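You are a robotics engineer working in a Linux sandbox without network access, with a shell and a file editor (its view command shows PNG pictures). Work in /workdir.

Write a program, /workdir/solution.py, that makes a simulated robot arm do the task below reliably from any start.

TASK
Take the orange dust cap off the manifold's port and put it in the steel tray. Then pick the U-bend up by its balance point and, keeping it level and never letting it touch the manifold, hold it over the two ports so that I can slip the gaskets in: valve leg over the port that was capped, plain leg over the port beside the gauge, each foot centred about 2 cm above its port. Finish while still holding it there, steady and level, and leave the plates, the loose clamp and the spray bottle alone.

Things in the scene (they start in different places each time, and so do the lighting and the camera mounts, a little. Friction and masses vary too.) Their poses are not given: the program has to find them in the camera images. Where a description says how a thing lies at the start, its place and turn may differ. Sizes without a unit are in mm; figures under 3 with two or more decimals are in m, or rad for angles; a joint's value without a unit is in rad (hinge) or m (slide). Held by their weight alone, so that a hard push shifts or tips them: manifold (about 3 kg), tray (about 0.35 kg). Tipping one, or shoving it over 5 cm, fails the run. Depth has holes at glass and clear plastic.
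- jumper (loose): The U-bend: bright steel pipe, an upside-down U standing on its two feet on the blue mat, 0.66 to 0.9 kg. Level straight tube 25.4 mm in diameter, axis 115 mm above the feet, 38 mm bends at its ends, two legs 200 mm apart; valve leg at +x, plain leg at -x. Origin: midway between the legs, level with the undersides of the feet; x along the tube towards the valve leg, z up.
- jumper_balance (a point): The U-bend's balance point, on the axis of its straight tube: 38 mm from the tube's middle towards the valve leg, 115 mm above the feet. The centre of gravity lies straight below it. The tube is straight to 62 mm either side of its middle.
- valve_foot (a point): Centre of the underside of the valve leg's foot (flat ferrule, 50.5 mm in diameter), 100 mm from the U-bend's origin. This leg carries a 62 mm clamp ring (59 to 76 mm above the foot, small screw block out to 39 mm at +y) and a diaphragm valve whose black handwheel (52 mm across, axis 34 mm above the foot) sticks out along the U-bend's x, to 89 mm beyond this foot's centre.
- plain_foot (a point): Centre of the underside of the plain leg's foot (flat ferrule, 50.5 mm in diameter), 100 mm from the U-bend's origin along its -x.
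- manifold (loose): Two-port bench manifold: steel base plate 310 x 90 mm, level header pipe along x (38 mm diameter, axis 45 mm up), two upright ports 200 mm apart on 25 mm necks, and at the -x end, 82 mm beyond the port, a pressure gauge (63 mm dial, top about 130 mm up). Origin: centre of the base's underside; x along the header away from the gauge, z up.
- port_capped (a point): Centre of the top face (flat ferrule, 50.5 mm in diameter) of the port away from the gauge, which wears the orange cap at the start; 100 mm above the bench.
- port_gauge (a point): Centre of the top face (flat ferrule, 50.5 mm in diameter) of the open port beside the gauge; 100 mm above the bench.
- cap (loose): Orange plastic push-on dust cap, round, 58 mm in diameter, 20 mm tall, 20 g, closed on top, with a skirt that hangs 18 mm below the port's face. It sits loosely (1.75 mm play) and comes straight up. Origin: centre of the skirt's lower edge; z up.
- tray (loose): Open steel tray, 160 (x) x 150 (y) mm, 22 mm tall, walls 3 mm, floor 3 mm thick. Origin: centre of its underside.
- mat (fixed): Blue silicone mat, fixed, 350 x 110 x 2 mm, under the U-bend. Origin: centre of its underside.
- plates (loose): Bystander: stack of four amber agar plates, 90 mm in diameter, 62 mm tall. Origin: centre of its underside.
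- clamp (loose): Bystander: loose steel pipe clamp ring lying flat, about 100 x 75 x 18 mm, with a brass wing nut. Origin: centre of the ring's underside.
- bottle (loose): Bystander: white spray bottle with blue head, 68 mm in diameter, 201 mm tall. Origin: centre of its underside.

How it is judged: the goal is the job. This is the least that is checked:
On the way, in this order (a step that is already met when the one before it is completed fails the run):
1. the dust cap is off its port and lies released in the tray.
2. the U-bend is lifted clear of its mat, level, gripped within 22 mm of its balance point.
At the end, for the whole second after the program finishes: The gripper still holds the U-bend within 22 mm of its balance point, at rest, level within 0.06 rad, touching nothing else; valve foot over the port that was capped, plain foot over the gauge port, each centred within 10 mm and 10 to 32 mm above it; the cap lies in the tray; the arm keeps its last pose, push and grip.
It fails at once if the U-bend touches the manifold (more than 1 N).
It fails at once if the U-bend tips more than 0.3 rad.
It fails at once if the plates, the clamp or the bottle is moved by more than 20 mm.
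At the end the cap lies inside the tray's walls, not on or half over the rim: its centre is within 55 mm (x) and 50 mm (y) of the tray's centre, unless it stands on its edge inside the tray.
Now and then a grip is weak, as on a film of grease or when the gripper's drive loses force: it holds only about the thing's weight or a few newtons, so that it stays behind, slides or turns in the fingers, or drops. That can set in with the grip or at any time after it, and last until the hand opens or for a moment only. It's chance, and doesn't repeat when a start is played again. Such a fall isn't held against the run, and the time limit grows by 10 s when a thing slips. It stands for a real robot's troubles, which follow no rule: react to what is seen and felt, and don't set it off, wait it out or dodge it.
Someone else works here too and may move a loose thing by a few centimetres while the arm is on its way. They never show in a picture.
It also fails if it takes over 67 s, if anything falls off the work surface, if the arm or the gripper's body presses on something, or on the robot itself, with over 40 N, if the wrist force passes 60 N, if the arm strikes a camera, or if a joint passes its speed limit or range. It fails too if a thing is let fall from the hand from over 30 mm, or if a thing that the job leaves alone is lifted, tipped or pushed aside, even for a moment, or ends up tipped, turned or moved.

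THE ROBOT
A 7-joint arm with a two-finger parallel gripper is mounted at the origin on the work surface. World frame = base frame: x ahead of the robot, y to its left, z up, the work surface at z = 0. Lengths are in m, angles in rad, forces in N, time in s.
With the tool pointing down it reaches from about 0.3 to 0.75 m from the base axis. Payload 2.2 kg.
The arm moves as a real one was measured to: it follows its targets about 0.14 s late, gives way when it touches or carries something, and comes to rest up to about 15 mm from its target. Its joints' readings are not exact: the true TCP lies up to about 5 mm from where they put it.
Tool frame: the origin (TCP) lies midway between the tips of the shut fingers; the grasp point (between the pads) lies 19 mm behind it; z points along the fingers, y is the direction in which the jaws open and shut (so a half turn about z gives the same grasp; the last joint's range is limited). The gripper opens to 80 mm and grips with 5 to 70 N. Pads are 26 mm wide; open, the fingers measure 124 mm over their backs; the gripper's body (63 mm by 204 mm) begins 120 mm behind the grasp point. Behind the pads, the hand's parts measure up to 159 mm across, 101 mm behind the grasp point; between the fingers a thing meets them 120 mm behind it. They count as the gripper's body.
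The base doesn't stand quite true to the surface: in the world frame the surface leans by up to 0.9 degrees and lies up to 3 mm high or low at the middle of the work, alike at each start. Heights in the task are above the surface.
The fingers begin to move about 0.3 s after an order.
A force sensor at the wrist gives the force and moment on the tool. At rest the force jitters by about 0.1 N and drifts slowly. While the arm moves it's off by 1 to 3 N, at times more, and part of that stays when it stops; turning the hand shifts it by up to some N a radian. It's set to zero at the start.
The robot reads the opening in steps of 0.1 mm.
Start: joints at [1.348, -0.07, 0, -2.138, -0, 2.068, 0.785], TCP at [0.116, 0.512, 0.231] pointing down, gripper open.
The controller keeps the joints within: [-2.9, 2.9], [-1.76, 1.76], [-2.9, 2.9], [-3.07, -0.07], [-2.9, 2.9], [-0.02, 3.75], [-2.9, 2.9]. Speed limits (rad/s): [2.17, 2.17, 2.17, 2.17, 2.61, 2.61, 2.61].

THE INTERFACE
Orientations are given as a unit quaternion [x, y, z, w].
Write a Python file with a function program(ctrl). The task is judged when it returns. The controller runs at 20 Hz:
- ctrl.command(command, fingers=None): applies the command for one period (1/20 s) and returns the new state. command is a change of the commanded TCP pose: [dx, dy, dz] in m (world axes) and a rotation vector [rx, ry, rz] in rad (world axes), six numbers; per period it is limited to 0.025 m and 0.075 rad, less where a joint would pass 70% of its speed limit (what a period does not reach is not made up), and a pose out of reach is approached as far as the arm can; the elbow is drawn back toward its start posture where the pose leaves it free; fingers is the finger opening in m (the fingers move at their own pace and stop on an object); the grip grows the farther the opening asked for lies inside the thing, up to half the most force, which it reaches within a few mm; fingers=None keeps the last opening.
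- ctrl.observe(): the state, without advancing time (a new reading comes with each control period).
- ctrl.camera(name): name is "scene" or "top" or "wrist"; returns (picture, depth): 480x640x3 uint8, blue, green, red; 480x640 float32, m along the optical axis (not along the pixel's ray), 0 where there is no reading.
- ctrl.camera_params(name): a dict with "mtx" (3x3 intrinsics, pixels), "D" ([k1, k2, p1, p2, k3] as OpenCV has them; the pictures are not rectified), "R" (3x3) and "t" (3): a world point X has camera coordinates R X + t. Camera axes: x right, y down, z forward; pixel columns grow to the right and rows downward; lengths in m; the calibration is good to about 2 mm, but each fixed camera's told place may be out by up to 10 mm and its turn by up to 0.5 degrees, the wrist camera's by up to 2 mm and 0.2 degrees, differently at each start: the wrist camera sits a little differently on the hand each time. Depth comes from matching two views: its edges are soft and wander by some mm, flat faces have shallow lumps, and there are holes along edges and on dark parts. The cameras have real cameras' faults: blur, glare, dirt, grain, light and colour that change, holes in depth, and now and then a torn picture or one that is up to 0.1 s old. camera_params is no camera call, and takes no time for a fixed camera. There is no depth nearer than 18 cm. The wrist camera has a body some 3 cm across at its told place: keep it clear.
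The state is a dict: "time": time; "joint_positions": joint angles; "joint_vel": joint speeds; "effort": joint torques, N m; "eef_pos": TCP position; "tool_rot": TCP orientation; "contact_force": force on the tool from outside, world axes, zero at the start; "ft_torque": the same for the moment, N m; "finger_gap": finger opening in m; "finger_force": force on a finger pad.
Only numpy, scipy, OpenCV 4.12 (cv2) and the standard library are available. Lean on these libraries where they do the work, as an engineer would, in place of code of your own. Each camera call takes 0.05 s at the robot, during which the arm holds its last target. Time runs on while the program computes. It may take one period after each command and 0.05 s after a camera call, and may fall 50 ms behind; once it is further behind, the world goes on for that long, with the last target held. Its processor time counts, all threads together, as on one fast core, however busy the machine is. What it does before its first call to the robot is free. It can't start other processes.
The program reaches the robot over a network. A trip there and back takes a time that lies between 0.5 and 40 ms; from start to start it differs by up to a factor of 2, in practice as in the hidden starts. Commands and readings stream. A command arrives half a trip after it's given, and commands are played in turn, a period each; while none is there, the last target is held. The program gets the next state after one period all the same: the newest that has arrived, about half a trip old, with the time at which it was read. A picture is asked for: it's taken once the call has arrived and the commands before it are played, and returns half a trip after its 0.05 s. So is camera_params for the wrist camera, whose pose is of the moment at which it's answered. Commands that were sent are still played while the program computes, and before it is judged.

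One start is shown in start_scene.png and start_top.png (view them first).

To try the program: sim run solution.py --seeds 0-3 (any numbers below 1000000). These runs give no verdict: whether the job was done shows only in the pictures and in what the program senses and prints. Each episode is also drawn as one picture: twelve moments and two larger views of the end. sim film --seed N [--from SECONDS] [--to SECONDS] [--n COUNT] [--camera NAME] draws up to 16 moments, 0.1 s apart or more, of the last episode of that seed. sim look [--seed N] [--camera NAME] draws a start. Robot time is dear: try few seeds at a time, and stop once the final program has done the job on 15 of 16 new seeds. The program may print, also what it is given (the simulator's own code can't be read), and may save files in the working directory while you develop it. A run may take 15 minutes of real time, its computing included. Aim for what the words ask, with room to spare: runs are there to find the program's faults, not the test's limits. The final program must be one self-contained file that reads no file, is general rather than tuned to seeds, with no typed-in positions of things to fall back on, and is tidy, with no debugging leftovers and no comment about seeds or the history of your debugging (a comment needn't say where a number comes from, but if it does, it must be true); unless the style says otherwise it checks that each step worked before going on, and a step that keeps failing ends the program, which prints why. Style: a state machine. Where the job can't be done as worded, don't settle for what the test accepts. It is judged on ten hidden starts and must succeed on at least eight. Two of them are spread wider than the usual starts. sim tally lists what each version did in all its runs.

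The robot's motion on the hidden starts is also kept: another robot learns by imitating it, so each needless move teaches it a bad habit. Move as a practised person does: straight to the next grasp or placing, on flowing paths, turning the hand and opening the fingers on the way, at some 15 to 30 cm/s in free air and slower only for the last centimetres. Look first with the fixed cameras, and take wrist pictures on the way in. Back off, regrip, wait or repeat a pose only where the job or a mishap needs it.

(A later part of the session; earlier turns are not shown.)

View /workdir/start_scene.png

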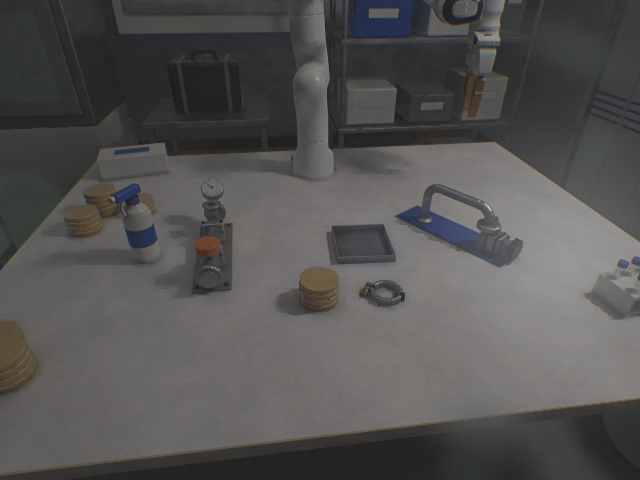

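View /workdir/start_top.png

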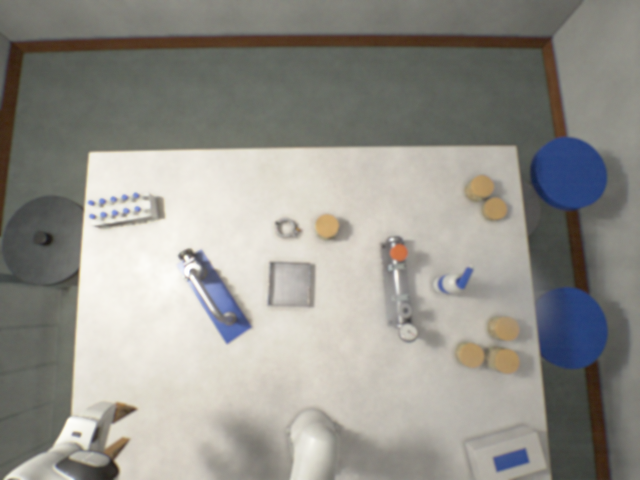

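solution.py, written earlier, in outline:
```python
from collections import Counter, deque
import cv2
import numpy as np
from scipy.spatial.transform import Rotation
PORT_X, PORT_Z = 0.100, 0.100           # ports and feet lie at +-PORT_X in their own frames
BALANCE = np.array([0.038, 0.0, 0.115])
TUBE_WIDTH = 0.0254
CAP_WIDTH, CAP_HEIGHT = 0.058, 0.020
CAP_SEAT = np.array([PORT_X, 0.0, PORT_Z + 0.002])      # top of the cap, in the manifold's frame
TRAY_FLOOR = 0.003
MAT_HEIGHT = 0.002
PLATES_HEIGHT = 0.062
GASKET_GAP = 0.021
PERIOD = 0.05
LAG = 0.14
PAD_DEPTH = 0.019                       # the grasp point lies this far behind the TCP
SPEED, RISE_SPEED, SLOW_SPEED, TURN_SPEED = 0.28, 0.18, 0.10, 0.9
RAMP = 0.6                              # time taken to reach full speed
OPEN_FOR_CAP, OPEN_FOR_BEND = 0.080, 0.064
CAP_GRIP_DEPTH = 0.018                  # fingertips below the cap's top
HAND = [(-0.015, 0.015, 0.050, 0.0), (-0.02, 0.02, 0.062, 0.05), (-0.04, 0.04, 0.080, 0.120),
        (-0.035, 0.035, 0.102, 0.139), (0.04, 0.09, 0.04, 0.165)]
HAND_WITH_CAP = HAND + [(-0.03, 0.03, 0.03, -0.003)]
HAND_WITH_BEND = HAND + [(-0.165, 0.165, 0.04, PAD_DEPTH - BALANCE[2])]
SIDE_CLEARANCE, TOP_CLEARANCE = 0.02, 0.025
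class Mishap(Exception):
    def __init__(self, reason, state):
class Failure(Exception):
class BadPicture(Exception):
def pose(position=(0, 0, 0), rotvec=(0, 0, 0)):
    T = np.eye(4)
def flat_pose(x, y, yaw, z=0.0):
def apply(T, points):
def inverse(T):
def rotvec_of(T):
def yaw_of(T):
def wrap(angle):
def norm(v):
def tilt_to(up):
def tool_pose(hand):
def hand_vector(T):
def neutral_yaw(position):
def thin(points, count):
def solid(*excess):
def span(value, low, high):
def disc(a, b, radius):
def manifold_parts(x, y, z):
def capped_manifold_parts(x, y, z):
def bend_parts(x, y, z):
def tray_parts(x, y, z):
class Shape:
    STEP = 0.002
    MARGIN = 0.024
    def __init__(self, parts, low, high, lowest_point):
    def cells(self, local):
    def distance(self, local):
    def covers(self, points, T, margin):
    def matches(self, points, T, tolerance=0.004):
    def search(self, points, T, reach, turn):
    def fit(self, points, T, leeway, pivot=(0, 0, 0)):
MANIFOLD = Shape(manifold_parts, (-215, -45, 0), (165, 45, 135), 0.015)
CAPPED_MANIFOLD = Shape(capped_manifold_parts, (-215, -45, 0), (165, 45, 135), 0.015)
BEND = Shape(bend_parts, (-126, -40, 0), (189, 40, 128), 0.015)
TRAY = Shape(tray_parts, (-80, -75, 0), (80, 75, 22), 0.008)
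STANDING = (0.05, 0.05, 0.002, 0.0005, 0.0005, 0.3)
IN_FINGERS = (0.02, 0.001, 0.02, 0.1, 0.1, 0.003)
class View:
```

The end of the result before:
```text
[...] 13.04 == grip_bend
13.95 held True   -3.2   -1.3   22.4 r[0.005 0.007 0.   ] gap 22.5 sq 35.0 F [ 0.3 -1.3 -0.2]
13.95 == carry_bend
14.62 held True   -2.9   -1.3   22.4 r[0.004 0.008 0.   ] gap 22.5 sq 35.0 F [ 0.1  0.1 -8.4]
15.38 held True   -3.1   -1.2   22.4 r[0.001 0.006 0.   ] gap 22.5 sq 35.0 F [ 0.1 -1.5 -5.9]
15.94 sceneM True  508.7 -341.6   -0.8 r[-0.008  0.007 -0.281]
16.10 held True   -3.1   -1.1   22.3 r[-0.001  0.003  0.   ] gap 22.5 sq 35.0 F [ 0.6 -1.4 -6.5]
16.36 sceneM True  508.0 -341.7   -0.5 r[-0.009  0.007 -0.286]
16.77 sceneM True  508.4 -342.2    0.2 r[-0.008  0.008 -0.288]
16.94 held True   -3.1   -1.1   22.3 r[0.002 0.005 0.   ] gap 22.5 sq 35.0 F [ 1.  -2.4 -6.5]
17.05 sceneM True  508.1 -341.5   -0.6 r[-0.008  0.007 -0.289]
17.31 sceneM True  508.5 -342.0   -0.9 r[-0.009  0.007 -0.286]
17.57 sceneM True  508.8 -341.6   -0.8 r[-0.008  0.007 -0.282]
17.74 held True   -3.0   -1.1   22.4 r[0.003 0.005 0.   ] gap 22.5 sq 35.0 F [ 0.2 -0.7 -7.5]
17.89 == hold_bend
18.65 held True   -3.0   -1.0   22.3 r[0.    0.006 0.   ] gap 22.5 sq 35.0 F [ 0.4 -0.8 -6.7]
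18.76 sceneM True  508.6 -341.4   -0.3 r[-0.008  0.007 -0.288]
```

View /workdir/pics/film_15_0.png

```bash
cd /workdir; cat > an.py <<'E'
import sys,pickle,glob
from solution import *
np.set_printoptions(precision=1,suppress=True,linewidth=200)
def load(r):
    L=pickle.load(open(f'runs/r{r:03d}/log.pkl','rb'));return L
def pics(r):
    o=[]
    for f in sorted(glob.glob(f'runs/r{r:03d}/p*.pkl')):
        n,s,j,d,P=pickle.load(open(f,'rb'));o.append((n,s,cv2.imdecode(j,1),np.float32(d)/1e4,P))
    return o
def toolof(s): return pose(s['eef_pos'],Rotation.from_quat(s['tool_rot']).as_rotvec())
def view(L,p): return View(p[2],p[3],Cameras.pixel_rays(L['params'][p[0]],2 if p[0]=='wrist' else 1),p[4])
def plot(r,t0=0,t1=99,fn='m_d.png'):
    L=load(r);log=[l for l in L['log'] if l[3] is not None and t0<=l[0]['time']<=t1]
    t=np.array([l[0]['time'] for l in log]);H=np.array([hand_vector(toolof(l[0])) for l in log]);R=np.array([l[3] for l in log]);tr=np.array([l[4] for l in log])
    F=np.array([l[0]['contact_force'] for l in log]);Q=np.array([l[0]['ft_torque'] for l in log]);g=np.array([[l[0]['finger_gap']*1e3,l[0]['finger_force']] for l in log])
    V=np.gradient(H[:,:3],t,axis=0)
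    rows=[('z',H[:,2:3]*1e3),('vel',np.c_[V,np.linalg.norm(V,axis=1)]*1e3),('err mm',(H-R)[:,:3]*1e3),('err mrad',(H-R)[:,3:]*1e3),('trim',tr[:,:3]*1e3),('F',F),('torque',Q),('gap/sq',g)]
    W,h=1800,170;im=np.full((h*len(rows),W,3),255,'u1');X=50+(t-t[0])/(t[-1]-t[0])*(W-60)
    for k,(n,Y) in enumerate(rows):
        lo,hi=min(Y.min(),0),Y.max()+1e-9;f=lambda y:k*h+h-8-(y-lo)/(hi-lo)*(h-16)
        cv2.line(im,(50,int(f(0))),(W,int(f(0))),(180,)*3)
        for s in range(int(t[0])+1,int(t[-1])+1):
            x=int(np.interp(s,t,X));cv2.line(im,(x,k*h),(x,k*h+h),(225,)*3);cv2.putText(im,str(s),(x,k*h+12),0,.35,(0,0,0))
        for c,y in zip([(0,0,255),(0,160,0),(255,0,0),(0,0,0)],Y.T): cv2.polylines(im,[np.int32(np.c_[X,f(y)])],0,c,1,cv2.LINE_AA)
        for s,y in ((n,h//2),(f'{hi:.1f}',14),(f'{lo:.1f}',h-4)): cv2.putText(im,s,(0,k*h+y),0,.45,(0,0,0))
    cv2.imwrite(fn,im)
def final(r):
    L=load(r);P=pics(r);o=f'r{r}'
    if L['held'] is None: return print(o,'not held')
    U=toolof(L['log'][-1][0])@L['held'];M=L['places']['M']
    def feet(U,M): return np.r_[apply(inverse(M)@U,[.1,0,0])-[.1,0,.1],apply(inverse(M)@U,[-.1,0,0])-[-.1,0,.1]]*1e3
    o+=f' own {feet(U,M)} tilt {np.arccos(U[2,2]):.3f}'
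    v=view(L,P[-3]);Ms=v.track(MANIFOLD,inverse(L['s2a'])@M,400)
    pts=v.points(.11,.3);U0=Ms@inverse(M)@U;pts=pts[BEND.covers(pts,U0,.02)]
    Us=BEND.fit(pts,U0,(.02,.02,.02,.1,.1,.1),BALANCE);o+=f' scene {feet(Us,Ms)} tilt {np.arccos(Us[2,2]):.3f}'
    v=view(L,P[-1]);o+=f' wristz {apply(inverse(v.bench)@U,[[.1,0,0],[-.1,0,0]])[:,2]*1e3-100}'
    d=np.array([l[0]['eef_pos'] for l in L['log'][L['n0']-1:]]);o+=f' drift {np.ptp(d,axis=0).max()*1e3:.1f}'
    print(o)
if __name__=='__main__':
    if sys.argv[1]=='plot': plot(int(sys.argv[2]),*map(float,sys.argv[3:]))
    else:
        for r in range(int(sys.argv[2]),int(sys.argv[3])+1): final(r)
E
python3 an.py plot 0; python3 an.py final 0 0; python3 - <<'E'
import os;os.chdir('/workdir')
from an import *
P=pics(0);W=[p[2] for p in P if p[0]=='wrist']
ims=[W[5],W[9],W[17],W[-1],P[-3][2],P[-2][2]]
ims[4]=cv2.resize(ims[4][100:340,60:380],None,fx=2,fy=2,interpolation=cv2.INTER_CUBIC)
cv2.imwrite('m_e.png',np.vstack([np.hstack(ims[:3]),np.hstack(ims[3:])]))
E
```

View /workdir/m_d.png

View /workdir/m_e.png

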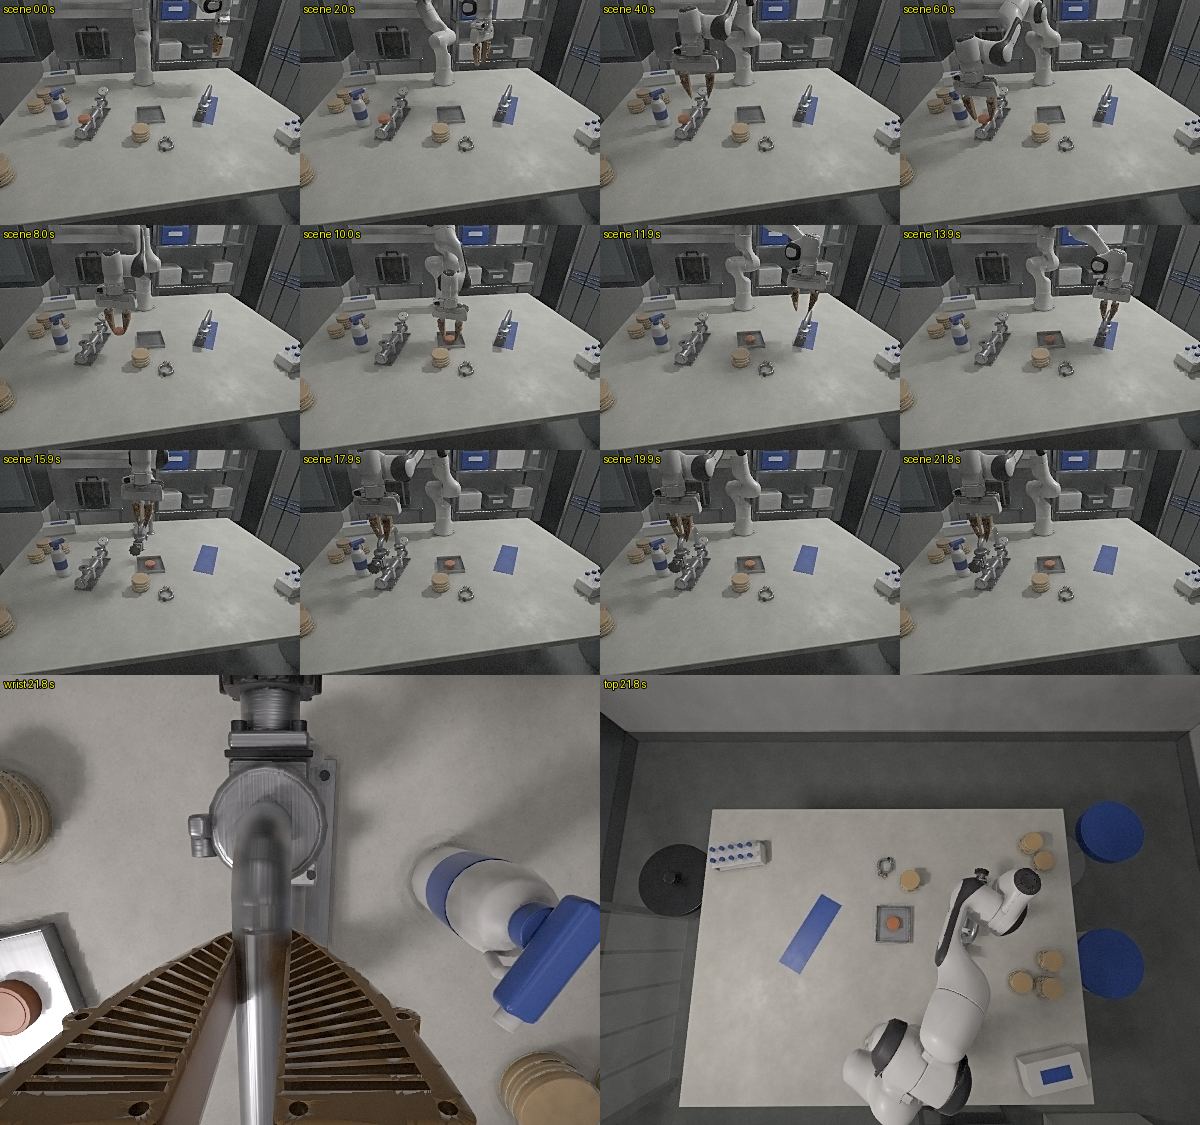

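```text
r0 own [ 0.2  3.3 20.7  0.3 -2.6 20.3] tilt 0.005 scene [ 0.2  6.2 21.3  0.4 -2.5 20.7] tilt 0.006 wristz [20.9 20.4] drift 0.1
```

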